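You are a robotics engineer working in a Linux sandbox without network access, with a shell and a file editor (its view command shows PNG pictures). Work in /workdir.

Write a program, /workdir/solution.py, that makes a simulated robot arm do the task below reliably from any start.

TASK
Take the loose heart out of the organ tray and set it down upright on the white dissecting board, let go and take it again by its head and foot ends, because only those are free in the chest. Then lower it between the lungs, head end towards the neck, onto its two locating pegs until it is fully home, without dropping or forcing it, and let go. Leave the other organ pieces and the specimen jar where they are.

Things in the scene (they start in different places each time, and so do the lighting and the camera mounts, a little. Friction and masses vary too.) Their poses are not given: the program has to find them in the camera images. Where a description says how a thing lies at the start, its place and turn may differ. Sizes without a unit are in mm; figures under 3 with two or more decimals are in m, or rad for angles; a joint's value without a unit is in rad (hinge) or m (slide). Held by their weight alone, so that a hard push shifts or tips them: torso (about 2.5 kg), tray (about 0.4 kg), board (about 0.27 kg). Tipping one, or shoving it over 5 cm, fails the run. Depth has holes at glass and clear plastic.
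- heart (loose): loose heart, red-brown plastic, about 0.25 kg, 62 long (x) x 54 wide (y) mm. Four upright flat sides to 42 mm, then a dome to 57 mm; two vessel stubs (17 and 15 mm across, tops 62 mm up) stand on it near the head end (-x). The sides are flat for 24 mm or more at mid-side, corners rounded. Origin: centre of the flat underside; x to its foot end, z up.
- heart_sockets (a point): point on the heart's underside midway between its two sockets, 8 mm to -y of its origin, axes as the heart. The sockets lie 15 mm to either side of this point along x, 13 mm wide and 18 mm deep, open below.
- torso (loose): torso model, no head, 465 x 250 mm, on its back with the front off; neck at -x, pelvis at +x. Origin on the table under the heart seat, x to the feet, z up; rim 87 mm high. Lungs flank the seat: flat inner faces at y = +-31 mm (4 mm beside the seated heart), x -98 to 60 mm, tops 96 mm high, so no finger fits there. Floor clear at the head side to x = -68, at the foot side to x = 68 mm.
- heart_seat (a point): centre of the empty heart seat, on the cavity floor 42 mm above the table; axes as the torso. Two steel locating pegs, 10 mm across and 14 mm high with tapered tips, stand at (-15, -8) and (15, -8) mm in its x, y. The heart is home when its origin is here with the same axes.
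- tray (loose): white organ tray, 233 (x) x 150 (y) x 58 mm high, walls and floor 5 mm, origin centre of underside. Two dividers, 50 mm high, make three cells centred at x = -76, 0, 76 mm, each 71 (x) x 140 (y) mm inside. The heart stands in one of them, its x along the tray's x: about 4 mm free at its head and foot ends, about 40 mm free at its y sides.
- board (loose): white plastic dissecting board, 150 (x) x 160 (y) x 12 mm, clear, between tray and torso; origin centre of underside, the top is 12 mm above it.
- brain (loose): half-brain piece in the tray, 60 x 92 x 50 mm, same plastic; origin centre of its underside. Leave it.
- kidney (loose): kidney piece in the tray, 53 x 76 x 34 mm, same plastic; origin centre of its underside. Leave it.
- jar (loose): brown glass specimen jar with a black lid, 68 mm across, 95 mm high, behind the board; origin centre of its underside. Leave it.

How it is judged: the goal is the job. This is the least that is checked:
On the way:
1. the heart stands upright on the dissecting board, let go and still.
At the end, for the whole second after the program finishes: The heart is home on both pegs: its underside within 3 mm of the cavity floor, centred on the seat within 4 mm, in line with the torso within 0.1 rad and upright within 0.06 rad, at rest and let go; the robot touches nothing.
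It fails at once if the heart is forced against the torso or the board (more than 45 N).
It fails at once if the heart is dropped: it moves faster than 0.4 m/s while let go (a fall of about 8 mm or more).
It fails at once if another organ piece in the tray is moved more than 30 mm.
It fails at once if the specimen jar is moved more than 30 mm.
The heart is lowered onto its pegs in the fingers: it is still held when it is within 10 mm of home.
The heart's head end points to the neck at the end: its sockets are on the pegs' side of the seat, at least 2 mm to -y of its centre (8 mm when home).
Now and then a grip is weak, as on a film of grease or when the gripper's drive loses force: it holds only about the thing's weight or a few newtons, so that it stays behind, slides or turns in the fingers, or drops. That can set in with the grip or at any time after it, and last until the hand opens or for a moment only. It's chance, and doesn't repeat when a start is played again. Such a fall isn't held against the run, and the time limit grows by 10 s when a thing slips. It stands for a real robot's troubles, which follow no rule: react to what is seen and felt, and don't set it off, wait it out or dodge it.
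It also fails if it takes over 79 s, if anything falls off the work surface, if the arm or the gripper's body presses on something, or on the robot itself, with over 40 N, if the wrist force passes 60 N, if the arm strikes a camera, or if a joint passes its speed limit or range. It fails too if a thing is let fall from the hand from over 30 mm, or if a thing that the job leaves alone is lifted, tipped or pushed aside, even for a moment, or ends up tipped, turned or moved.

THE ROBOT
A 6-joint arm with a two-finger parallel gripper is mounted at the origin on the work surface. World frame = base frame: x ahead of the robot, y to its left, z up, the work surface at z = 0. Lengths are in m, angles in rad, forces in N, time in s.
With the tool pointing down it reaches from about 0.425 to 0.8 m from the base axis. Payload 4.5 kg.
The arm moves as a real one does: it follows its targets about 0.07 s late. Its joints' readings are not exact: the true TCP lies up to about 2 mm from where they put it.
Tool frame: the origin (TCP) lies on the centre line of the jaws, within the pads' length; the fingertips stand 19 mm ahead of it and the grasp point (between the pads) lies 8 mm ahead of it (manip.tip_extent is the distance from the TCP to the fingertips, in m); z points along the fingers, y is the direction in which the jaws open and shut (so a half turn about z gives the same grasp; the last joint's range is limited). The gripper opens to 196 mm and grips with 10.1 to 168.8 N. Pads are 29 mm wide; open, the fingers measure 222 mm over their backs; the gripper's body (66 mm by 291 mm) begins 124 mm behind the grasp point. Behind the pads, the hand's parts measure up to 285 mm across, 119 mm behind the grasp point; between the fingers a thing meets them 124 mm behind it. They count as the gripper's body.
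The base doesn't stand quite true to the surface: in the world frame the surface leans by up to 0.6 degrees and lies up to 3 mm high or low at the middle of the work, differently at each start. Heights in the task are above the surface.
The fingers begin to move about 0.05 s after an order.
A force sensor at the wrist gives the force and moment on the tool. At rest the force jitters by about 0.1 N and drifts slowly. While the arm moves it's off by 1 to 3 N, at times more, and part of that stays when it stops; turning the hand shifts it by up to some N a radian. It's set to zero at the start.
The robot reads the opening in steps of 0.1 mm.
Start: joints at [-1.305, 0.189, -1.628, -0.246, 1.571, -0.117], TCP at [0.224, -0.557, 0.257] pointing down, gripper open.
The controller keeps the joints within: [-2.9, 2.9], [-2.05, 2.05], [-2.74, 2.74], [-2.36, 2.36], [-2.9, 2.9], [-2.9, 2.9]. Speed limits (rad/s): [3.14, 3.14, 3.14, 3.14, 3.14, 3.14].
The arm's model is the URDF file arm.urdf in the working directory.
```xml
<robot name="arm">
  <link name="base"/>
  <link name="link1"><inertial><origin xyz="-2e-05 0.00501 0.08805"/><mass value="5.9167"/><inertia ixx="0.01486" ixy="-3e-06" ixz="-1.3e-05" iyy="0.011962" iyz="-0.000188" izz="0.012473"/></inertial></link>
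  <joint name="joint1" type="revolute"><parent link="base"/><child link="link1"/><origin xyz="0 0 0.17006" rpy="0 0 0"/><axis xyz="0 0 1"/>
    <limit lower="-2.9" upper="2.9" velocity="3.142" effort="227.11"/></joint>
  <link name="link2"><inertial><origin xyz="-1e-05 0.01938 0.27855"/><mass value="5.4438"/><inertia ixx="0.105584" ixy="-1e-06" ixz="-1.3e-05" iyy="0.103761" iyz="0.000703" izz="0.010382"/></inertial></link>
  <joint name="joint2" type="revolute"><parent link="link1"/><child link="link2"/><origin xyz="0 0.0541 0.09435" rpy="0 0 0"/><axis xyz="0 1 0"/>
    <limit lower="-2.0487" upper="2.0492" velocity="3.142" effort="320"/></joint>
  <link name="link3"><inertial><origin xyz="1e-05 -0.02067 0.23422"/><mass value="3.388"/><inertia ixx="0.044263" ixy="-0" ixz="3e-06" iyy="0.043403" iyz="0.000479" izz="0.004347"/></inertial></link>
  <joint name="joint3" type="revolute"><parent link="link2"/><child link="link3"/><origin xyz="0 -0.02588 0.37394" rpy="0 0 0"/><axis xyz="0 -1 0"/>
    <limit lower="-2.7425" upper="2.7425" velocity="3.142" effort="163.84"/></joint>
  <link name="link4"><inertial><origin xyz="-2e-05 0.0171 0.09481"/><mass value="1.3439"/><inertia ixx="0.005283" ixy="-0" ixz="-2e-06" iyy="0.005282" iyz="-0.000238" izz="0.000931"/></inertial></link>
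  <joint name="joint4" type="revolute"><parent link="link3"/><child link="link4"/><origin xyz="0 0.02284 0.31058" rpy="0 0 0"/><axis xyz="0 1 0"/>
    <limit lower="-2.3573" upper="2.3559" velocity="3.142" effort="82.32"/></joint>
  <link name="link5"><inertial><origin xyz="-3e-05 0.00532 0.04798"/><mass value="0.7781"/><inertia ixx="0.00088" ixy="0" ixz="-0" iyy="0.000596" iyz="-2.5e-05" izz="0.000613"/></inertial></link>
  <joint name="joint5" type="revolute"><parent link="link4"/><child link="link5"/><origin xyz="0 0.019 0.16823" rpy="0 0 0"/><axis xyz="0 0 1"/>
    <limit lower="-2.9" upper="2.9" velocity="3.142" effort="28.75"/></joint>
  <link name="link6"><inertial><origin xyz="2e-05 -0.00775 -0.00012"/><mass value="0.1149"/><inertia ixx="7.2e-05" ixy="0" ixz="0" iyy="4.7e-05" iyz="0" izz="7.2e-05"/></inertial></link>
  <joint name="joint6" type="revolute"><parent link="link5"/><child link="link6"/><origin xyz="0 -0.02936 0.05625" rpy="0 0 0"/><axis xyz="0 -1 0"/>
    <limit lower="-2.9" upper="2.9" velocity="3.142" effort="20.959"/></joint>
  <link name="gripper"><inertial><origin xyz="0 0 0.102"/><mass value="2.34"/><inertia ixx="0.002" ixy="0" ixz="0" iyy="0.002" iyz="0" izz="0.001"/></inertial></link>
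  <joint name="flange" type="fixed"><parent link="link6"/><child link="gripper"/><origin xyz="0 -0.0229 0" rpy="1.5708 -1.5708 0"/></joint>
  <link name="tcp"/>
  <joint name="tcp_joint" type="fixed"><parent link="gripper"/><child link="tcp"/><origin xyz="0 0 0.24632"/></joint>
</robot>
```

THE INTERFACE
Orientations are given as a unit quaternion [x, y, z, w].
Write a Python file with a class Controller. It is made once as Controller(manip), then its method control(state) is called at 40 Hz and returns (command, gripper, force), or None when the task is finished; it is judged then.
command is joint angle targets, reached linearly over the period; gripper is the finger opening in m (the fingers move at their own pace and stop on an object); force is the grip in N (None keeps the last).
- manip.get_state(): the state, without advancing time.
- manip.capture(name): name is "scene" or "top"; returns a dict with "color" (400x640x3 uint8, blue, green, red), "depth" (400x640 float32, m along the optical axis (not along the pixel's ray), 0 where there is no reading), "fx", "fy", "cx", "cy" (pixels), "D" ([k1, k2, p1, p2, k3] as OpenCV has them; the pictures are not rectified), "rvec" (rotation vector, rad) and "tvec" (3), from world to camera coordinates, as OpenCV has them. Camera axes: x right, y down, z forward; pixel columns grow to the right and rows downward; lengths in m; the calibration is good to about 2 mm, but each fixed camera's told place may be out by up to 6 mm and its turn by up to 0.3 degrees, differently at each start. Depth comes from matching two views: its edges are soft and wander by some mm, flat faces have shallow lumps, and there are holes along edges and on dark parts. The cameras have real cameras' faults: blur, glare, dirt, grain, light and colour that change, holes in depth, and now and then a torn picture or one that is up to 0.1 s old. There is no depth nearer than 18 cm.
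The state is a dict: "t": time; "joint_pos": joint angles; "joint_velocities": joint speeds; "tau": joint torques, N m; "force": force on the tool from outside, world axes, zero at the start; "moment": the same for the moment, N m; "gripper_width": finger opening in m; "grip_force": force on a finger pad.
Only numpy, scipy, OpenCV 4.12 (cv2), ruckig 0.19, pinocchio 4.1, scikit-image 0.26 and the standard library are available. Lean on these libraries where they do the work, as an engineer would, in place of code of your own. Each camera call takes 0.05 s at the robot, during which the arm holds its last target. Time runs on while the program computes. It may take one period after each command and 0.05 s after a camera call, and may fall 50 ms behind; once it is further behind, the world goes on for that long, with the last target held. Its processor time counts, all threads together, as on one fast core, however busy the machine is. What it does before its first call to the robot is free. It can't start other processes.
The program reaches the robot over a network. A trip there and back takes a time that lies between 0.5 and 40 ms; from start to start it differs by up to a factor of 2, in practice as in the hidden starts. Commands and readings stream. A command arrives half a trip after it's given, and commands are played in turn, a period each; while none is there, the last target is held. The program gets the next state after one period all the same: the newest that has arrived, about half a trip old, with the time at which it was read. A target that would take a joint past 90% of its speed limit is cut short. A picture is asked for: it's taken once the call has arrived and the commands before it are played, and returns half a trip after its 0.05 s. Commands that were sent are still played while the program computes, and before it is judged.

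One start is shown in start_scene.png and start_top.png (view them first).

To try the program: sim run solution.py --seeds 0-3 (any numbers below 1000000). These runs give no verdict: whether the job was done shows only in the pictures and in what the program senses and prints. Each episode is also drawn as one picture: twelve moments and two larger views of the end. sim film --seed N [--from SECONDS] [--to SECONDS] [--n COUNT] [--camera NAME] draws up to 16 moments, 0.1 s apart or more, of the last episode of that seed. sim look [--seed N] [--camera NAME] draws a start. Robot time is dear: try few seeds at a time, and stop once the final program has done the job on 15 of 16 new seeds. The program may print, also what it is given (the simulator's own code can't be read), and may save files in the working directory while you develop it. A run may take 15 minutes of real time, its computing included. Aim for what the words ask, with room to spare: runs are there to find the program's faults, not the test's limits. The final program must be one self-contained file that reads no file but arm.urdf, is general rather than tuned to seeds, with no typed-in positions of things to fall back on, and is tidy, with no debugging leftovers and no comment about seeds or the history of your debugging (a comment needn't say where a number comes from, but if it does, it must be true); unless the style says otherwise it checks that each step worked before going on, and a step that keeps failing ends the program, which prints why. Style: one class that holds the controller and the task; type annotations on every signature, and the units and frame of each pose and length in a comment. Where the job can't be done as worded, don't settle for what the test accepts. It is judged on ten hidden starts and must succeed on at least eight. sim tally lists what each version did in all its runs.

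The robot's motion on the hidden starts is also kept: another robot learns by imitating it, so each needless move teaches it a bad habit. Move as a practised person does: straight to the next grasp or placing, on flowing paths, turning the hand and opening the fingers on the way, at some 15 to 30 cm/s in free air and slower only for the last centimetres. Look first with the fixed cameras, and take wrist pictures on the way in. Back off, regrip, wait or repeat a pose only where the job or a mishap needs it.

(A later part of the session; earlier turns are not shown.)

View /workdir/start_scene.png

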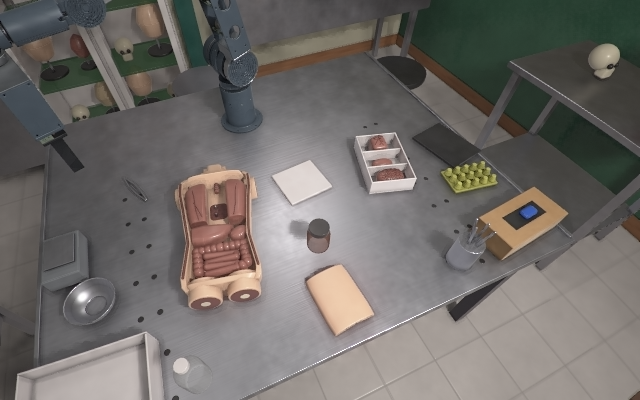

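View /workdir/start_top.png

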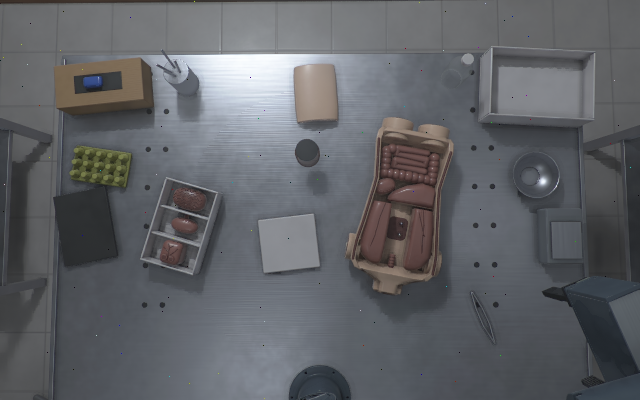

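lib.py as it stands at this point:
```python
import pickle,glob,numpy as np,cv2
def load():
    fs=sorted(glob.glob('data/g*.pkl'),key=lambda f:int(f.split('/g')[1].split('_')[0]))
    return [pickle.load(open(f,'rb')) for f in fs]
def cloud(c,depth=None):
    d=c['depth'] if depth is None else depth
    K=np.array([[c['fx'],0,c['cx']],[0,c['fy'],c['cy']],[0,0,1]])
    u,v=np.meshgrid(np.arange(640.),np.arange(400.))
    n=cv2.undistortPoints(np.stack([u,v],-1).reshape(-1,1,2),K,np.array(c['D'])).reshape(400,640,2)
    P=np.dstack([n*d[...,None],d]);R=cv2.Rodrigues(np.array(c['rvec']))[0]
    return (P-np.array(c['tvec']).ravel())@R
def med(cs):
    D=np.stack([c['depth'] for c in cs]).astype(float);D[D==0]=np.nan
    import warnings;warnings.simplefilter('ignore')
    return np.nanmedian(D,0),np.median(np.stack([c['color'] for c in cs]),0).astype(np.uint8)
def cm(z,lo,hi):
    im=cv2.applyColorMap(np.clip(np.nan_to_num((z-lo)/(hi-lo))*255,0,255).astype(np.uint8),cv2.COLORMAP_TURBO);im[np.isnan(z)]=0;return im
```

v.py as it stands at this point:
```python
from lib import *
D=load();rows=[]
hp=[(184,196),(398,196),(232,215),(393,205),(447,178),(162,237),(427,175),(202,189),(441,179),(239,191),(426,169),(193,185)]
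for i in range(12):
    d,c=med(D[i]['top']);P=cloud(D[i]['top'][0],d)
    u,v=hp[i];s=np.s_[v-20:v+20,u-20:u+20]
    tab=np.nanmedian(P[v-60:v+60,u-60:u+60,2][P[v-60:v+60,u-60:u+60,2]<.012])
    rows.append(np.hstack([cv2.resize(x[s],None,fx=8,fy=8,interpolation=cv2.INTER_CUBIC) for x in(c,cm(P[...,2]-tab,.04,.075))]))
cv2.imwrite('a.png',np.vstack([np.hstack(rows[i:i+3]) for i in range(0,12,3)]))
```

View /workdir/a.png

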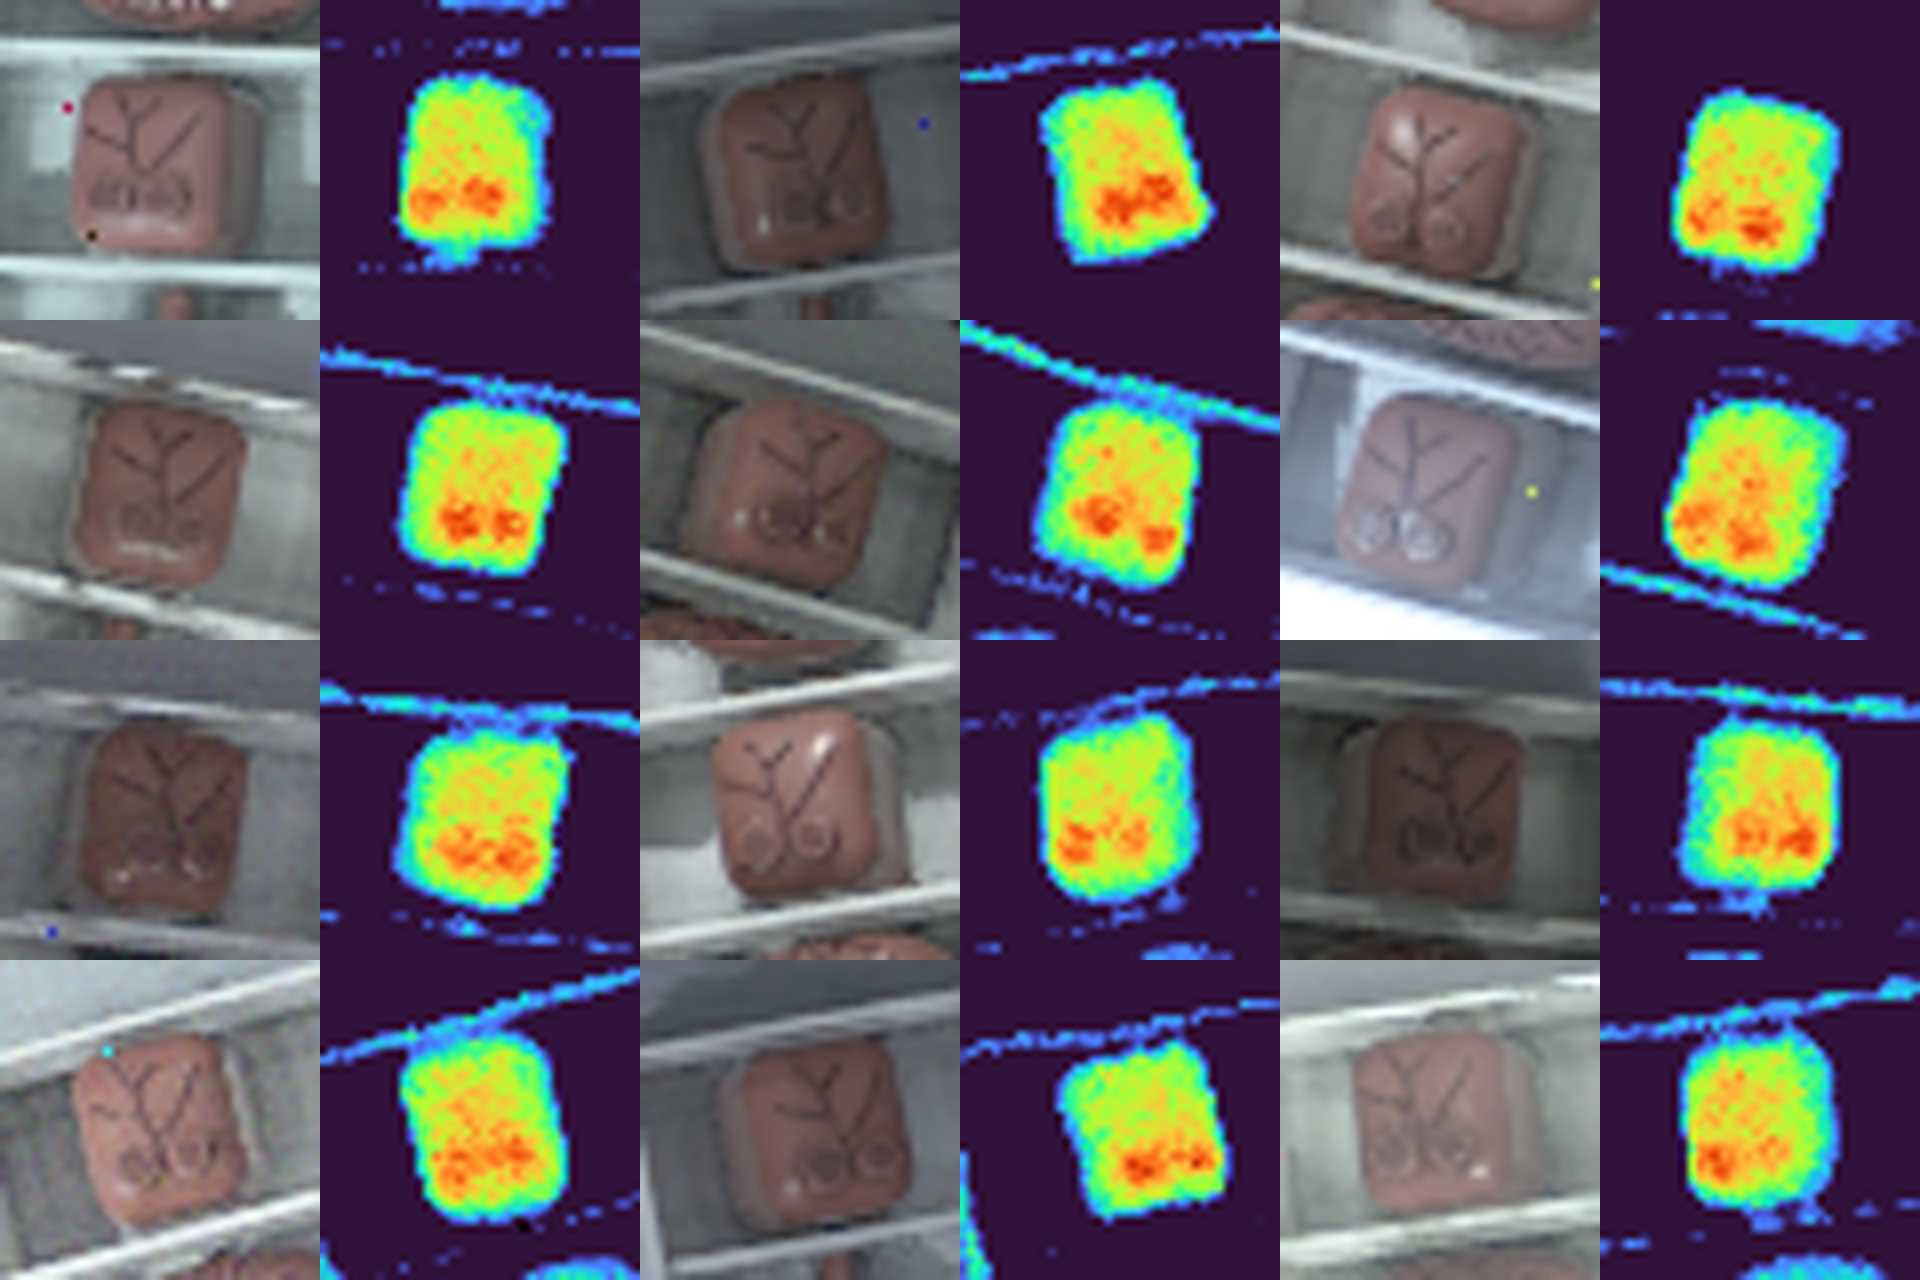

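```bash
cd /workdir; cat >> lib.py <<'E'
from scipy import ndimage as ndi, optimize as opt
def plane(P):
    Q=P[::3,::3].reshape(-1,3);Q=Q[np.isfinite(Q[:,2])]
    Q=Q[(Q[:,0]>.2)&(Q[:,0]<.9)&(abs(Q[:,1])<.55)&(abs(Q[:,2])<.03)]
    A=np.c_[Q[:,:2],np.ones(len(Q))];k=np.array([0,0,np.median(Q[:,2])])
    for t in (.012,.007,.004,.004):
        m=abs(Q[:,2]-A@k)<t;k=np.linalg.lstsq(A[m],Q[m,2],rcond=None)[0]
    return k
def proj(c,P):
    K=np.array([[c['fx'],0,c['cx']],[0,c['fy'],c['cy']],[0,0,1]])
    return cv2.projectPoints(P.reshape(-1,3).astype(float),np.array(c['rvec']),np.array(c['tvec']),K,np.array(c['D']))[0].reshape(P.shape[:-1]+(2,))
def loc(P,p):
    c,s=np.cos(p[2]),np.sin(p[2]);x=P[...,0]-p[0];y=P[...,1]-p[1];return c*x+s*y,-s*x+c*y
def wor(x,y,p):
    c,s=np.cos(p[2]),np.sin(p[2]);return p[0]+c*x-s*y,p[1]+s*x+c*y
E
cat > v.py <<'E'
from lib import *
from scipy.interpolate import griddata
D=load();rows=[]
sp=[(398,196),(203,231),(433,220),(182,222),(243,209),(385,225),(220,213),(410,201),(222,213),(441,216),(231,181),(395,223)]
Hs=[];poses=[];ort=[]
for i in range(12):
    c0=D[i]['top'][0];d,c=med(D[i]['top']);P=cloud(c0,d);k=plane(P)
    k2=plane(cloud(D[i]['scene'][0],med(D[i]['scene'])[0]))
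    H=P[...,2]-P[...,0]*k[0]-P[...,1]*k[1]-k[2]
    p0=P[sp[i][1],sp[i][0]]
    best=None
    m=(np.hypot(P[...,0]-p0[0],P[...,1]-p0[1])<.13)&np.isfinite(H);Q=P[m];h=H[m]
    sg=lambda t:1/(1+np.exp(-t/.002))
    def res(p,sel):
        x,y=loc(Q[sel],p);return .042+.05*np.maximum(sg(abs(y)-.031)*sg(.06-x),.7*sg(x-.072))-h[sel]
    p=np.array([p0[0],p0[1],0])
    for it in range(4):
        x,y=loc(Q,p);sel=(abs(y)<.05)&(x>-.065)&(x<.09)
        p=opt.least_squares(res,p,args=(sel,),loss='soft_l1',f_scale=.005).x
    print(i,np.round(p,4),'plane',np.round([k[0],k[1],k@[.55,0,1]],4),np.round([k2[0],k2[1],k2@[.55,0,1]],4));poses.append(p)
    gx,gy=np.meshgrid(np.arange(.34,-.2,-.002),np.arange(.15,-.15,-.002),indexing='ij')
    x,y=loc(P,p);m=(abs(y)<.16)&(abs(x-.07)<.3)&np.isfinite(H)
    Hs.append(griddata(np.c_[x[m],y[m]],H[m],(gx,gy)))
    gx,gy=np.meshgrid(np.arange(.08,-.08,-.0005),np.arange(.06,-.06,-.0005),indexing='ij')
    X,Y=wor(gx,gy,p);W=np.dstack([X,Y,k[0]*X+k[1]*Y+k[2]+.042]);uv=proj(c0,W).astype(np.float32)
    o=cv2.remap(c,uv[...,0],uv[...,1],cv2.INTER_CUBIC)
    W=np.dstack([X,Y,k2[0]*X+k2[1]*Y+k2[2]+.042]);uv=proj(D[i]['scene'][0],W).astype(np.float32)
    o2=cv2.remap(med(D[i]['scene'])[1],uv[...,0],uv[...,1],cv2.INTER_CUBIC)
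    for q in(o,o2):
        for a in(-15,15):cv2.circle(q,(120+16,160+2*a),1,(0,255,0),-1)
    ort.append(np.hstack([o,o2]))
M=np.nanmean(Hs,0);np.save('torso.npy',M)
im=cv2.resize(cm(M,0,.1),None,fx=4,fy=4)
for x in np.arange(-150,340,50):cv2.line(im,(0,int(2*(340-x))),(600,int(2*(340-x))),(255,255,255));cv2.putText(im,str(x),(0,int(2*(340-x))),0,.5,(255,255,255))
for y in np.arange(-100,150,50):cv2.line(im,(int(2*(150-y)),0),(int(2*(150-y)),1080),(255,255,255))
cv2.imwrite('b.png',im)
cv2.imwrite('a.png',np.vstack([np.hstack(ort[i:i+4]) for i in range(0,12,4)]))
E
python v.py
```

View /workdir/a.png

View /workdir/b.png

```text
0 [ 0.5571 -0.2119  0.1789] plane [-0.01    0.0044 -0.0016] [-0.0073  0.0023 -0.0034]
1 [ 0.4769  0.3044 -0.1926] plane [-0.001   0.007   0.0045] [-0.0049  0.0097  0.0081]
2 [ 0.4781 -0.2969  0.0203] plane [ 0.0093 -0.0003  0.0028] [ 0.0112  0.0009 -0.0059]
3 [ 0.4876  0.3973 -0.1681] plane [-0.0074 -0.0019 -0.0006] [-0.0089 -0.0005  0.0071]
4 [ 0.5253  0.2081 -0.1542] plane [0.0046 0.0073 0.0023] [0.0016 0.012  0.0012]
5 [ 0.4679 -0.1829 -0.0816] plane [-0.0003  0.0089 -0.0035] [-0.0024  0.0068 -0.0043]
6 [ 0.517   0.255  -0.0625] plane [-0.0065 -0.0025  0.0051] [-0.0056  0.0018  0.0025]
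7 [ 0.5468 -0.2262 -0.1264] plane [0.008  0.0073 0.0014] [0.002  0.0093 0.004 ]
8 [0.5074 0.2535 0.0877] plane [-0.0041 -0.0008  0.0023] [-0.0012 -0.0049 -0.0024]
9 [ 0.5051 -0.336   0.1115] plane [-0.0064 -0.0042 -0.0013] [-0.0054  0.0006  0.0008]
10 [ 0.575   0.239  -0.1426] plane [-0.0075  0.0074  0.0045] [-0.004   0.0056  0.0038]
11 [ 0.4721 -0.21   -0.109 ] plane [ 0.0007 -0.0043 -0.0013] [ 0.0014 -0.004  -0.0006]
```

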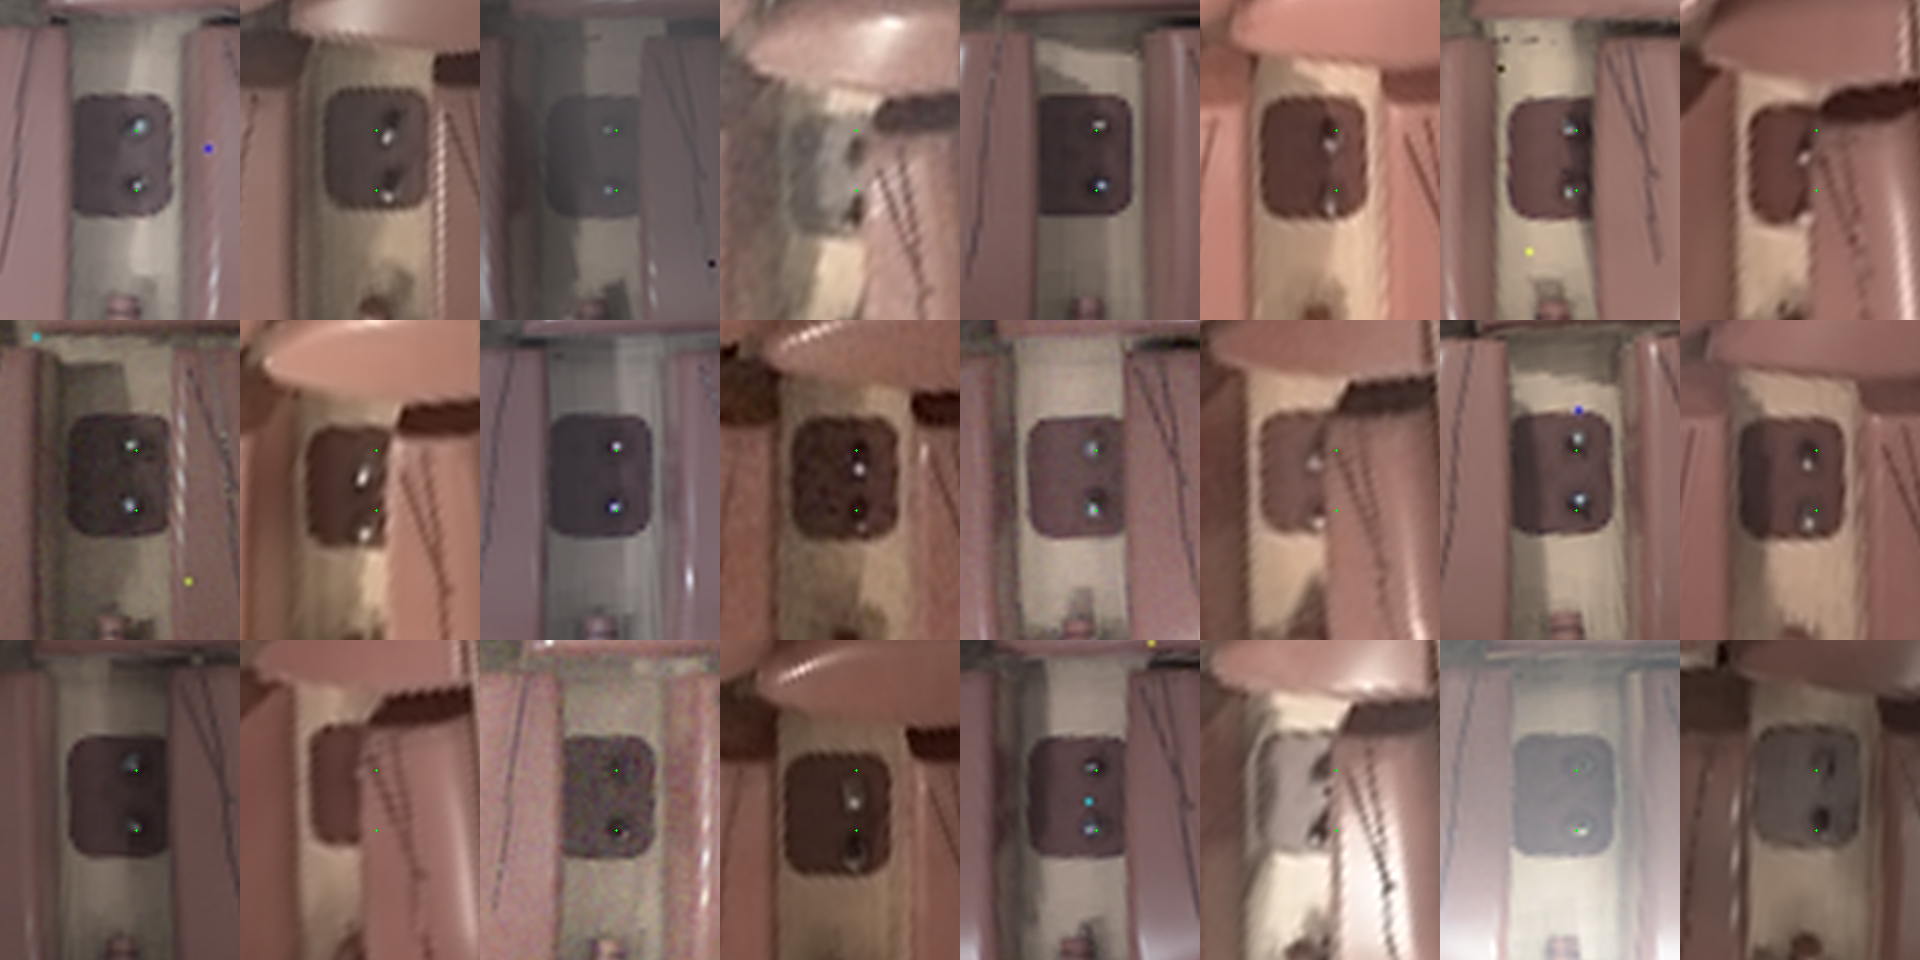

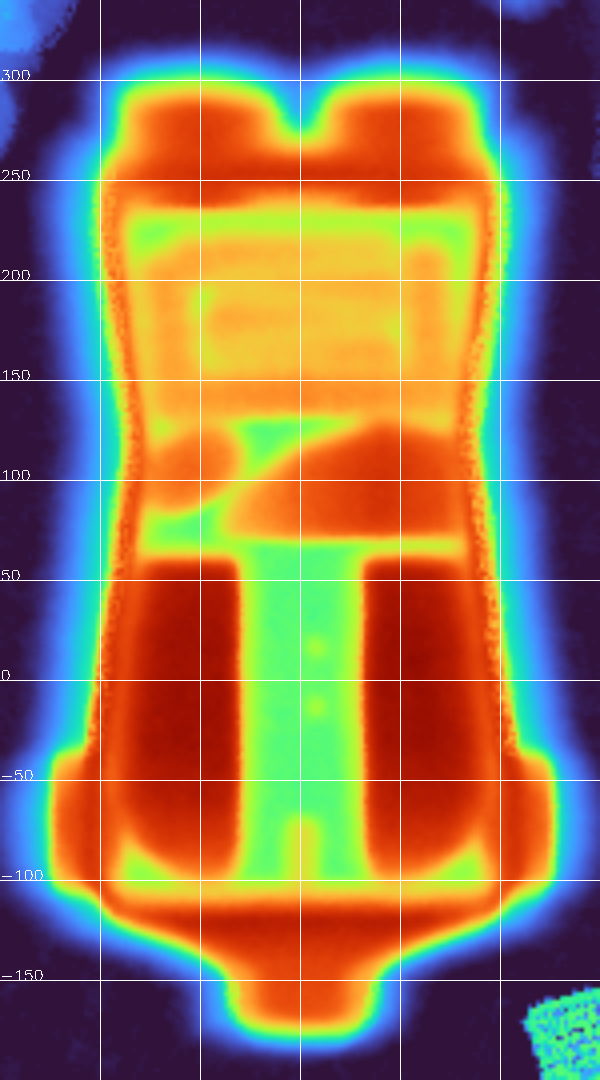

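```bash
cd /workdir; cat > core.py <<'E'
import cv2, numpy as np, pinocchio as pin
from scipy import ndimage, optimize, special
DT=0.025
TORSO=[(-125,255,-100,100,85),(-105,-40,-125,125,85),(-172,-120,-35,35,85),(250,300,-88,88,82),(55,235,-80,80,72),(-98,60,-88,88,94),(-105,70,-31,31,42)]
TRAY=[(-116.5,116.5,-75,75,58),(-111.5,111.5,-70,70,5),(-40.5,-35.5,-70,70,50),(35.5,40.5,-70,70,50)]+[(c-28,c+28,-35,35,45) for c in(-76,0,76)]
BOARD=[(-75,75,-80,80,12)]
HEART=[(-31,31,-27,27,46),(-24,24,-20,20,55),(-23,-8,-19,19,61)]
def local(P,p):
    c,s=np.cos(p[2]),np.sin(p[2]);x=P[...,0]-p[0];y=P[...,1]-p[1];return c*x+s*y,-s*x+c*y
def relief(model,x,y,soft=.002):
    h=np.zeros_like(x)
    for x0,x1,y0,y1,t in np.array(model)*1e-3:
        w=special.expit(np.minimum(np.minimum(x-x0,x1-x),np.minimum(y-y0,y1-y))/soft);h+=w*(t-h)
    return h
def extent(model,m):
    a=np.array(model)*1e-3;return a[:,0].min()-m,a[:,1].max()+m,a[:,2].min()-m,a[:,3].max()+m
def inside(b,x,y):return (x>b[0])&(x<b[1])&(y>b[2])&(y<b[3])
def search(model,pts,area,span):
    cell=.008;b=extent(model,.02);r=int(np.hypot(max(abs(b[0]),b[1]),b[3])/cell)+1
    ex=[np.arange(area[0]-r*cell,area[1]+r*cell,cell),np.arange(area[2]-r*cell,area[3]+r*cell,cell)]
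    ij=np.floor((pts[:,:2]-[ex[0][0],ex[1][0]])/cell+.5).astype(int);sh=(len(ex[0]),len(ex[1]))
    ok=(ij>=0).all(1)&(ij<sh).all(1);f=np.ravel_multi_index(ij[ok].T,sh)
    n=np.bincount(f,minlength=sh[0]*sh[1]);H=(np.bincount(f,np.clip(pts[ok,2],0,.12),sh[0]*sh[1])/np.maximum(n,1)).reshape(sh).astype(np.float32)
    g=np.dstack(np.meshgrid(*[np.arange(-r,r+1)*cell]*2,indexing='ij'));best=(np.inf,)
    for a in np.arange(0,span,np.pi/24):
        x,y=local(g,(0,0,a));m=inside(b,x,y).astype(np.float32);T=relief(model,x,y,.003).astype(np.float32)*m
        s=(cv2.matchTemplate(H*H,m,cv2.TM_CCORR)-2*cv2.matchTemplate(H,T,cv2.TM_CCORR)+(T*T).sum())/m.sum()
        i,j=np.unravel_index(s.argmin(),s.shape)
        if s[i,j]<best[0]:best=(s[i,j],ex[0][i+r],ex[1][j+r],a)
    return np.array(best[1:])
def fit(model,pts,p,b,base=0):
    pts=pts[inside(np.array(b)+[-.02,.02,-.02,.02],*local(pts,p))]
    for _ in range(2):
        q=pts[inside(b,*local(pts,p))]
        r=optimize.least_squares(lambda p:base+relief(model,*local(q,p))-q[:,2],p,loss='soft_l1',f_scale=.005,x_scale=[1,1,10],xtol=1e-4,ftol=1e-4);p=r.x
    return p,np.abs(r.fun).mean()
def points(cs):
    c=cs[0];d=np.sort([x['depth'] for x in cs],0)[len(cs)//2]
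    K=np.array([[c['fx'],0,c['cx']],[0,c['fy'],c['cy']],[0,0,1]])
    u,v=np.meshgrid(np.arange(640.),np.arange(400.))
    n=cv2.undistortPoints(np.stack([u,v],-1).reshape(-1,1,2),K,np.array(c['D'])).reshape(400,640,2)
    P=np.dstack([n*d[...,None],d]);R=cv2.Rodrigues(np.array(c['rvec']))[0]
    return ((P-np.array(c['tvec']).ravel())@R)[d>0]
def survey(cs):
    P=points(cs);P=P[inside((.15,1,-.7,.7),P[:,0],P[:,1])&(P[:,2]<.2)&(P[:,2]>-.03)]
    Q=P[::9];A=np.c_[Q[:,:2],np.ones(len(Q))];k=np.array([0,0,np.median(Q[:,2])])
    for t in (.012,.007,.004,.004):
        m=abs(Q[:,2]-A@k)<t;k=np.linalg.lstsq(A[m],Q[m,2],rcond=None)[0]
    P[:,2]-=P[:,:2]@k[:2]+k[2]
    area=(.35,.8,-.55,.55)
    torso,e1=fit(TORSO,P,search(TORSO,P,area,2*np.pi),(-.09,.1,-.06,.06))
    tray,e2=fit(TRAY,P,search(TRAY,P,area,np.pi),extent(TRAY,.015))
    m=(torso+tray)/2
    board,e3=fit(BOARD,P,search(BOARD,P,(m[0]-.15,m[0]+.15,m[1]-.15,m[1]+.15),np.pi),extent(BOARD,.015))
    hs=[]
    for c in(-.076,0,.076):
        for f in(0,np.pi):
            hs.append(fit(HEART,P,np.array([tray[0]+c*np.cos(tray[2]),tray[1]+c*np.sin(tray[2]),tray[2]+f]),(-.03,.03,-.05,.05),.005))
    hs.sort(key=lambda h:h[1])
    w=lambda p:np.r_[p[:2],(p[2]+np.pi)%(2*np.pi)-np.pi]
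    return dict(k=k,torso=w(torso),tray=w(tray),board=w(board),heart=w(hs[0][0]),err=np.round(np.array([e1,e2,e3]+[h[1] for h in hs[:3]])*1e3,1))
E
cat > v.py <<'E'
from lib import *
import core,time
np.set_printoptions(precision=3,suppress=True,linewidth=200)
for d in load():
    t=time.process_time();s=core.survey(d['top']);print(*[s[k] for k in('torso','tray','board','heart','err')],round(time.process_time()-t,2))
import pinocchio as pin
m=pin.buildModelFromUrdf('arm.urdf');da=m.createData();pin.framesForwardKinematics(m,da,d['state']['joint_pos']);print(da.oMf[m.getFrameId('tcp')])
E
python v.py
```

```text
[ 0.558 -0.212  0.188] [ 0.571  0.386 -0.056] [0.525 0.097 0.039] [0.569 0.39  0.002] [ 5.4 11.1  1.7  4.7  5.6 13. ] 1.48
[ 0.476  0.305 -0.207] [ 0.487 -0.234  0.13 ] [ 0.432  0.037 -0.03 ] [ 0.562 -0.223  0.158] [ 6.   9.3  1.5  3.5  4.2 12. ] 0.96
[ 0.477 -0.297  0.024] [0.481 0.264 2.931] [ 0.451 -0.016  0.007] [ 0.48   0.264 -0.189] [ 5.9  9.4  1.5  4.   4.8 13. ] 0.49
[ 0.487  0.398 -0.172] [ 0.466 -0.181  2.947] [ 0.423  0.097 -0.014] [ 0.543 -0.192 -0.174] [ 5.9  8.7  1.6  3.5  4.1 12.2] 1.19
[ 0.525  0.208 -0.15 ] [ 0.548 -0.342  2.876] [ 0.517 -0.056  0.1  ] [ 0.621 -0.363 -0.249] [ 5.3 10.9  1.6  4.5  5.1 12.6] 1.03
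[ 0.468 -0.183 -0.076] [0.518 0.41  2.869] [0.472 0.092 0.075] [ 0.446  0.431 -0.29 ] [ 4.8 10.7  2.   5.7  6.5 11.8] 0.65
[ 0.517  0.255 -0.059] [ 0.547 -0.301  3.042] [ 0.457 -0.023  0.   ] [ 0.624 -0.305 -0.173] [ 5.5  9.9  1.6  5.   5.5 11.2] 1.03
[ 0.547 -0.226 -0.114] [0.57  0.347 0.2  ] [0.523 0.023 0.003] [0.568 0.344 0.149] [ 5.2 10.6  1.6  4.7  5.4 14.1] 0.69
[0.508 0.254 0.104] [ 0.54  -0.348  3.065] [ 0.467 -0.065  3.064] [ 0.616 -0.352 -0.172] [ 5.5 10.2  1.7  4.7  5.3 12.8] 0.47
[ 0.505 -0.336  0.118] [0.517 0.204 0.249] [ 0.474 -0.052  0.093] [0.59  0.225 0.221] [ 6.6  9.3  2.1  4.1  5.  11.9] 0.68
[ 0.575  0.239 -0.13 ] [ 0.548 -0.334  0.195] [ 0.493 -0.01  -0.049] [ 0.623 -0.315  0.222] [ 5.4  9.5  1.7  4.3  5.1 12.9] 0.45
[ 0.472 -0.21  -0.099] [0.521 0.361 0.138] [0.449 0.087 0.069] [0.595 0.373 0.087] [ 5.4 10.4  1.9  5.1  5.6 11.1] 0.69
  R =
    0.373513    -0.927625 -0.000416763
   -0.927624    -0.373513   0.00158083
 -0.00162208  -0.00020386    -0.999999
  p =  0.224026 -0.556169   0.25671

/workdir/core.py:36: RuntimeWarning: Mean of empty slice.
  return p,np.abs(r.fun).mean()
numpy/_core/_methods.py:144: RuntimeWarning: invalid value encountered in scalar divide
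  ret = ret.dtype.type(ret / rcount)
```

```bash
cd /workdir; cat > exp_body.py <<'E'
import pickle,os,time
class Controller:
    def __init__(s,m):
        s.m=m;s.model=pin.buildModelFromUrdf('arm.urdf');s.data=s.model.createData();s.f=s.model.getFrameId('tcp')
        s.log=[];s.shots={};s.g=s.task();s.w=.196;s.F=25;s.tag=''
    def fk(s,q):
        pin.framesForwardKinematics(s.model,s.data,q);M=s.data.oMf[s.f];return np.r_[M.translation,np.arctan2(M.rotation[1,0],M.rotation[0,0])]
    def ik(s,p):
        c,n=np.cos(p[3]),np.sin(p[3]);R=np.array([[c,n,0],[n,-c,0],[0,0,-1]]);q=s.q.copy()
        for _ in range(4):
            J=pin.computeFrameJacobian(s.model,s.data,q,s.f,pin.LOCAL_WORLD_ALIGNED);pin.framesForwardKinematics(s.model,s.data,q);M=s.data.oMf[s.f]
            q+=np.linalg.solve(J,np.r_[p[:3]-M.translation,pin.log3(R@M.rotation.T)])
        return q
    def control(s,st):
        s.st=st
        if not s.log: s.q=np.array(st['joint_pos']);s.p=s.fk(s.q)
        s.log.append(dict(st,cmd=s.p.copy(),tcp=s.fk(np.array(st['joint_pos'])),tag=s.tag,w=s.w))
        try: next(s.g)
        except StopIteration:
            pickle.dump(dict(log=s.log,shots=s.shots,sv=s.sv),open('data/e_%d.pkl'%(abs(s.sv['torso'][0])*1e4),'wb'));print('saved',int(abs(s.sv['torso'][0])*1e4));return None
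        s.q=s.ik(s.p);return s.q,s.w,s.F
    def wait(s,t):
        for _ in range(int(t/DT)):yield
    def move(s,*legs,stop=None):
        P=[s.p.copy()]
        for p,v in legs:
            p=np.array(p);n=max(1,int(np.ceil(max(np.linalg.norm((p-P[-1])[:3])/v,abs(p-P[-1])[3]/1.8)/DT)));P+=list(np.linspace(P[-1],p,n+1)[1:])
        k=np.hanning(17);k/=k.sum();P=np.pad(P,((7,7),(0,0)),'edge');P=ndimage.convolve1d(P,k,axis=0,mode='nearest')
        for p in P:
            if stop and stop():return True
            s.p=p;yield
        return False
    def shoot(s,name,n=3):
        yield from s.wait(.2)
        s.shots[name]=dict(state=s.m.get_state(),**{c:[s.m.capture(c) for _ in range(n)] for c in('top','scene')});yield
    def force(s):return np.mean([l['force'] for l in s.log[-6:]],0)
    def close(s,w):
        for x in np.arange(s.w,w-.004,-.001):
            s.w=x;yield
        s.w=w-.02
        yield from s.wait(.3)
    def touch(s,d,thr,v=.01):
        yield from s.wait(.15)
        f0=s.force();u=np.array(d)/np.linalg.norm(d)
        hit=yield from s.move((s.p+np.r_[d,0],v),stop=lambda:-(s.st['force']-f0)@u>thr)
        at=s.log[-1]['tcp']
        yield from s.wait(.15)
        return hit,at,s.force()-f0
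    def task(s):
        s.shots['start']=dict(state=s.st,**{c:[s.m.capture(c) for _ in range(5)] for c in('top','scene')})
        s.sv=sv=survey(s.shots['start']['top']);k=sv['k'];z=lambda p:k[:2]@p[:2]+k[2]
        h=sv['heart'].copy();b=sv['board'];t=sv['torso'];G=.035
        h[2]=(sv['tray'][2]-h[2]+np.pi/2)%np.pi-np.pi/2+h[2]
        s.w=.086;s.tag='go'
        yield from s.move(([h[0],h[1],.15,h[2]],.3),([h[0],h[1],z(h)+.09,h[2]],.2),([h[0],h[1],z(h)+.005+G,h[2]],.08))
        yield from s.wait(.3)
        s.tag='close1';yield from s.close(.054)
        yield from s.shoot('tray');s.tag='carry1'
        yield from s.move(([h[0],h[1],z(h)+.125,h[2]],.12),([b[0],b[1],z(b)+.115,t[2]],.25),([b[0],b[1],z(b)+.012+G+.012,t[2]],.12))
        s.tag='board';print('board',(yield from s.touch([0,0,-.025],2)),z(b)+.012+G)
        zb=s.p[2]
        yield from s.shoot('board_held')
        s.w=.095;s.tag='open';yield from s.wait(.4)
        yield from s.shoot('board_open')
        yield from s.move(([b[0],b[1],zb+.065,t[2]],.15),([b[0],b[1],zb+.065,t[2]-np.pi/2],.15),([b[0],b[1],zb,t[2]-np.pi/2],.12))
        yield from s.wait(.3)
        s.tag='close2';yield from s.close(.062)
        yield from s.shoot('board_2');s.tag='carry2'
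        a=t[2]-np.pi/2;z0=zb-z(b)-.012+z(t)
        yield from s.move(([b[0],b[1],z0+.125,a],.15),([t[0],t[1],z0+.125,a],.25),([t[0],t[1],z0+.105,a],.1))
        yield from s.shoot('above')
        ex=np.array([np.cos(t[2]),np.sin(t[2]),0]);ey=np.array([-ex[1],ex[0],0]);c=np.r_[t[:2],0]
        s.tag='enter'
        for dy in(0,.004,-.004,.008,-.008):
            p=c+dy*ey
            yield from s.move(([p[0],p[1],z0+.103,a],.05))
            hit,at,f=yield from s.touch([0,0,-.02],3,.02);print('enter',dy,hit,at[2]-z0,f)
            if not hit:break
        else:return
        yield from s.move(([p[0],p[1],z0+.064,a],.04))
        ys=[]
        for sg in(1,-1):
            s.tag='lung';hit,at,f=yield from s.touch(sg*ey*.014,1.5,.008);ys.append((at[:3]-c)@ey);print('lung',hit,ys[-1],f)
            yield from s.move((s.p-np.r_[sg*ey*.003,0],.03))
        c=c+ey*np.mean(ys)
        for dx in(0,.004,-.004,.008,-.008,.012,-.012):
            p=c+dx*ex;s.tag='peg'
            yield from s.move(([p[0],p[1],z0+.060,a],.05))
            hit,at,f=yield from s.touch([0,0,-.025],4,.012);print('peg',dx,hit,at[2]-z0,f)
            if at[2]-z0<.047:break
            yield from s.move((np.r_[s.p[:2],z0+.06,a],.05))
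        else:return
        yield from s.move((s.p+[0,0,.003,0],.03))
        for nm,e in(('x',ex),('y',ey)):
            ys=[]
            for sg in(1,-1):
                s.tag='in';hit,at,f=yield from s.touch(sg*e*.006,2,.005);ys.append((at[:3]-np.r_[t[:2],0])@e);print('in',nm,hit,ys[-1],f)
                yield from s.move((s.p-np.r_[sg*e*.0015,0],.03))
            yield from s.move((s.p+np.r_[e*(np.mean(ys)-(s.p[:3]-np.r_[t[:2],0])@e),0],.02))
        print((yield from s.touch([0,0,-.006],3)))
        yield from s.shoot('home')
        s.w=.08;yield from s.wait(.4)
        yield from s.move((s.p+[0,0,.1,0],.15),(s.p+[0,-.25*np.sign(t[1]),.12,0],.25))
        yield from s.shoot('end')
E
cat core.py exp_body.py > exp.py; sim run exp.py --seeds 0-1; ls pics
```

```text
seed 0: stopped at 39.35 s: the program stopped with an error, or used up its computing time (39.35 s, 0.63 s of it while the program computed)
  peaks (forces smoothed over 0.04 s; joint_speed as a share of its limit): {'wrist_N': 9.53, 'joint_speed': 0.57}
  printed:
    Traceback (most recent call last):
      File "/workdir/exp.py", line 79, in control
        try: next(s.g)
             ~~~~^^^^^
    StopIteration
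    
    During handling of the above exception, another exception occurred:
    
    Traceback (most recent call last):
      File "/workdir/exp.py", line 81, in control
        pickle.dump(dict(log=s.log,shots=s.shots,sv=s.sv),open('data/e_%d.pkl'%(abs(s.sv['torso'][0])*1e4),'wb'));print('saved',int(abs(s.sv['torso'][0])*1e4));return None
        ~~~~~~~~~~~^^^^^^^^^^^^^^^^^^^^^^^^^^^^^^^^^^^^^^^^^^^^^^^^^^^^^^^^^^^^^^^^^^^^^^^^^^^^^^^^^^^^^^^^^^^^^^
    OSError: [Errno 27] File too large
    board (True, array([ 0.43232601,  0.03677159,  0.05137706, -0.20770893]), array([-1.24282515, -0.11702063,  7.47339067])) 0.052134416449023516
    enter 0 False 0.08299072327138138 [-0.03142375  0.38130115 -0.18634456]
    lung True 0.002508185201153883 [-1.00582908 -3.74683579  0.82763385]
    lung True -0.005385870059104616 [ 0.54042397  3.40174866 -0.63884864]
    peg 0 True 0.04172042465803702 [-6.24757243 -0.61489273  9.75583224]
    in x True 0.0006790823045062821 [-3.57552949 -0.17873371 -0.2967079 ]
    in x True -0.002631884621033445 [ 3.12612804 -1.03602267 -0.23430556]
    in y True 0.000588362047328297 [-0.91160273 -3.13942257  0.50562446]
    in y True -0.002515877040655077 [ 0.5083297   3.31785701 -0.66575571]
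    (True, array([ 0.4750805 ,  0.30442687,  0.08234198, -1.77850899]), array([-1.28304898, -0.87623254,  7.33090761]))
seed 1: stopped at 45.26 s: the program stopped with an error, or used up its computing time (45.26 s, 0.42 s of it while the program computed)
  peaks (forces smoothed over 0.04 s; joint_speed as a share of its limit): {'wrist_N': 7.99, 'joint_speed': 0.57}
  printed:
    Traceback (most recent call last):
      File "/workdir/exp.py", line 79, in control
        try: next(s.g)
             ~~~~^^^^^
    StopIteration
    
    During handling of the above exception, another exception occurred:
    
    Traceback (most recent call last):
      File "/workdir/exp.py", line 81, in control
        pickle.dump(dict(log=s.log,shots=s.shots,sv=s.sv),open('data/e_%d.pkl'%(abs(s.sv['torso'][0])*1e4),'wb'));print('saved',int(abs(s.sv['torso'][0])*1e4));return None
        ~~~~~~~~~~~^^^^^^^^^^^^^^^^^^^^^^^^^^^^^^^^^^^^^^^^^^^^^^^^^^^^^^^^^^^^^^^^^^^^^^^^^^^^^^^^^^^^^^^^^^^^^^
    OSError: [Errno 27] File too large
    board (True, array([0.52456367, 0.09703302, 0.04742799, 0.18489319]), array([-1.54765738, -1.13087592,  7.16104786])) 0.046103450047923114
    enter 0 True 0.0954457808511495 [ 0.48675347 -2.84692022  4.9752685 ]
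    enter 0.004 True 0.09674331438718607 [-0.86762977 -0.71577731  9.89991411]
    enter -0.004 False 0.08298999147312451 [ 0.20672268 -0.25433117  0.25206318]
    lung True -0.0037894411640724294 [ 0.54145733 -2.2835133   0.36771942]
    lung True -0.011596475260504046 [-1.08948589  3.51784693  0.39359883]
    peg 0 True 0.05549517518650253 [4.98908939 0.79640485 5.03740033]
    peg 0.004 True 0.043990577271922446 [-0.72854363  0.3729454   5.84615199]
    in x True 0.0053600342655093555 [-2.77948317 -0.29676145  0.22427334]
    in x True 0.002061670385716001 [ 3.70264039 -0.02416511 -1.01406189]
    in y True -0.005988408325241338 [ 0.67042531 -3.00784739 -0.51275857]
    in y True -0.008880429101873116 [-0.94109211  2.72336491  0.31837649]
    (True, array([ 0.56256051, -0.21864623,  0.07672986, -1.38593499]), array([-1.25892026,  0.35293861,  6.21552545]))
seed 0 drawn, picture: /workdir/pics/film_14_0.png
seed 1 drawn, picture: /workdir/pics/film_14_1.png
2 run
film_14_0.png
film_14_1.png
```

View /workdir/pics/film_14_1.png

```bash
cd /workdir; ls -la data; rm data/e_*
```

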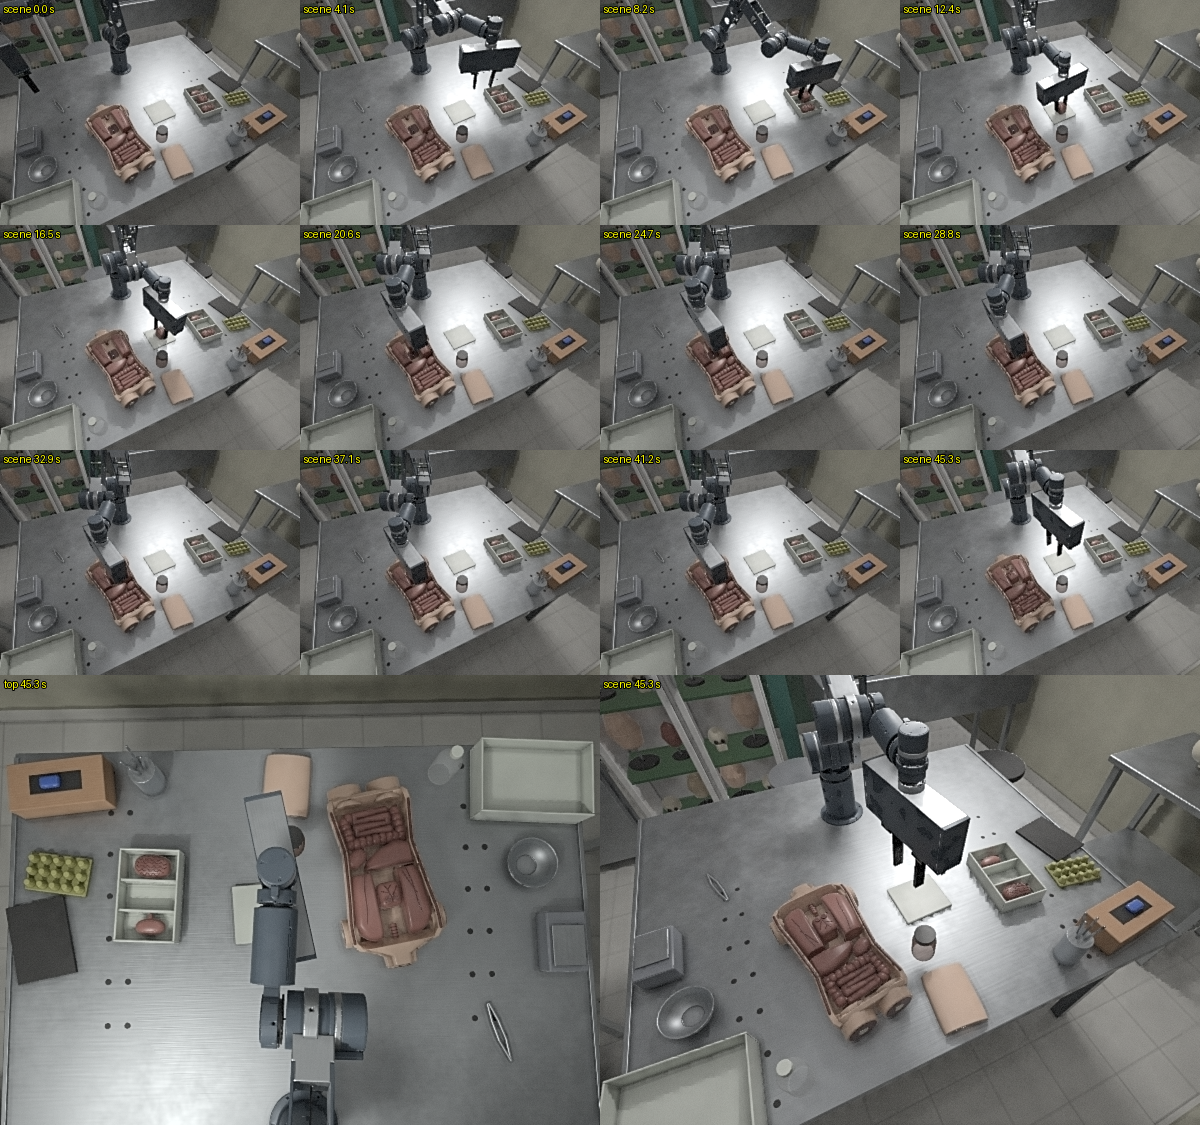

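```text
total 341128
drwxr-xr-x 2 agent agent     4096 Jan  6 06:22 .
drwxr-xr-x 4 agent agent     4096 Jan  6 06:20 ..
-rw-r--r-- 1 agent agent 67108864 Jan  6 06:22 e_4758.pkl
-rw-r--r-- 1 agent agent 67108864 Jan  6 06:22 e_5573.pkl
-rw-r--r-- 1 agent agent 17924018 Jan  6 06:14 g0_44105.pkl
-rw-r--r-- 1 agent agent 17924018 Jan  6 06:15 g10_24876.pkl
-rw-r--r-- 1 agent agent 17924018 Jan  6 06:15 g11_25543.pkl
-rw-r--r-- 1 agent agent 17924018 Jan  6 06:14 g1_45313.pkl
-rw-r--r-- 1 agent agent 17924018 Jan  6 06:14 g2_73855.pkl
-rw-r--r-- 1 agent agent 17924018 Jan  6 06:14 g3_74328.pkl
-rw-r--r-- 1 agent agent 17924018 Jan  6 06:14 g4_74374.pkl
-rw-r--r-- 1 agent agent 17924018 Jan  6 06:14 g5_75172.pkl
-rw-r--r-- 1 agent agent 17924018 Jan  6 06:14 g6_88729.pkl
-rw-r--r-- 1 agent agent 17924018 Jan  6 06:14 g7_89669.pkl
-rw-r--r-- 1 agent agent 17924018 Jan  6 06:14 g8_89852.pkl
-rw-r--r-- 1 agent agent 17924018 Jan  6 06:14 g9_93927.pkl
```

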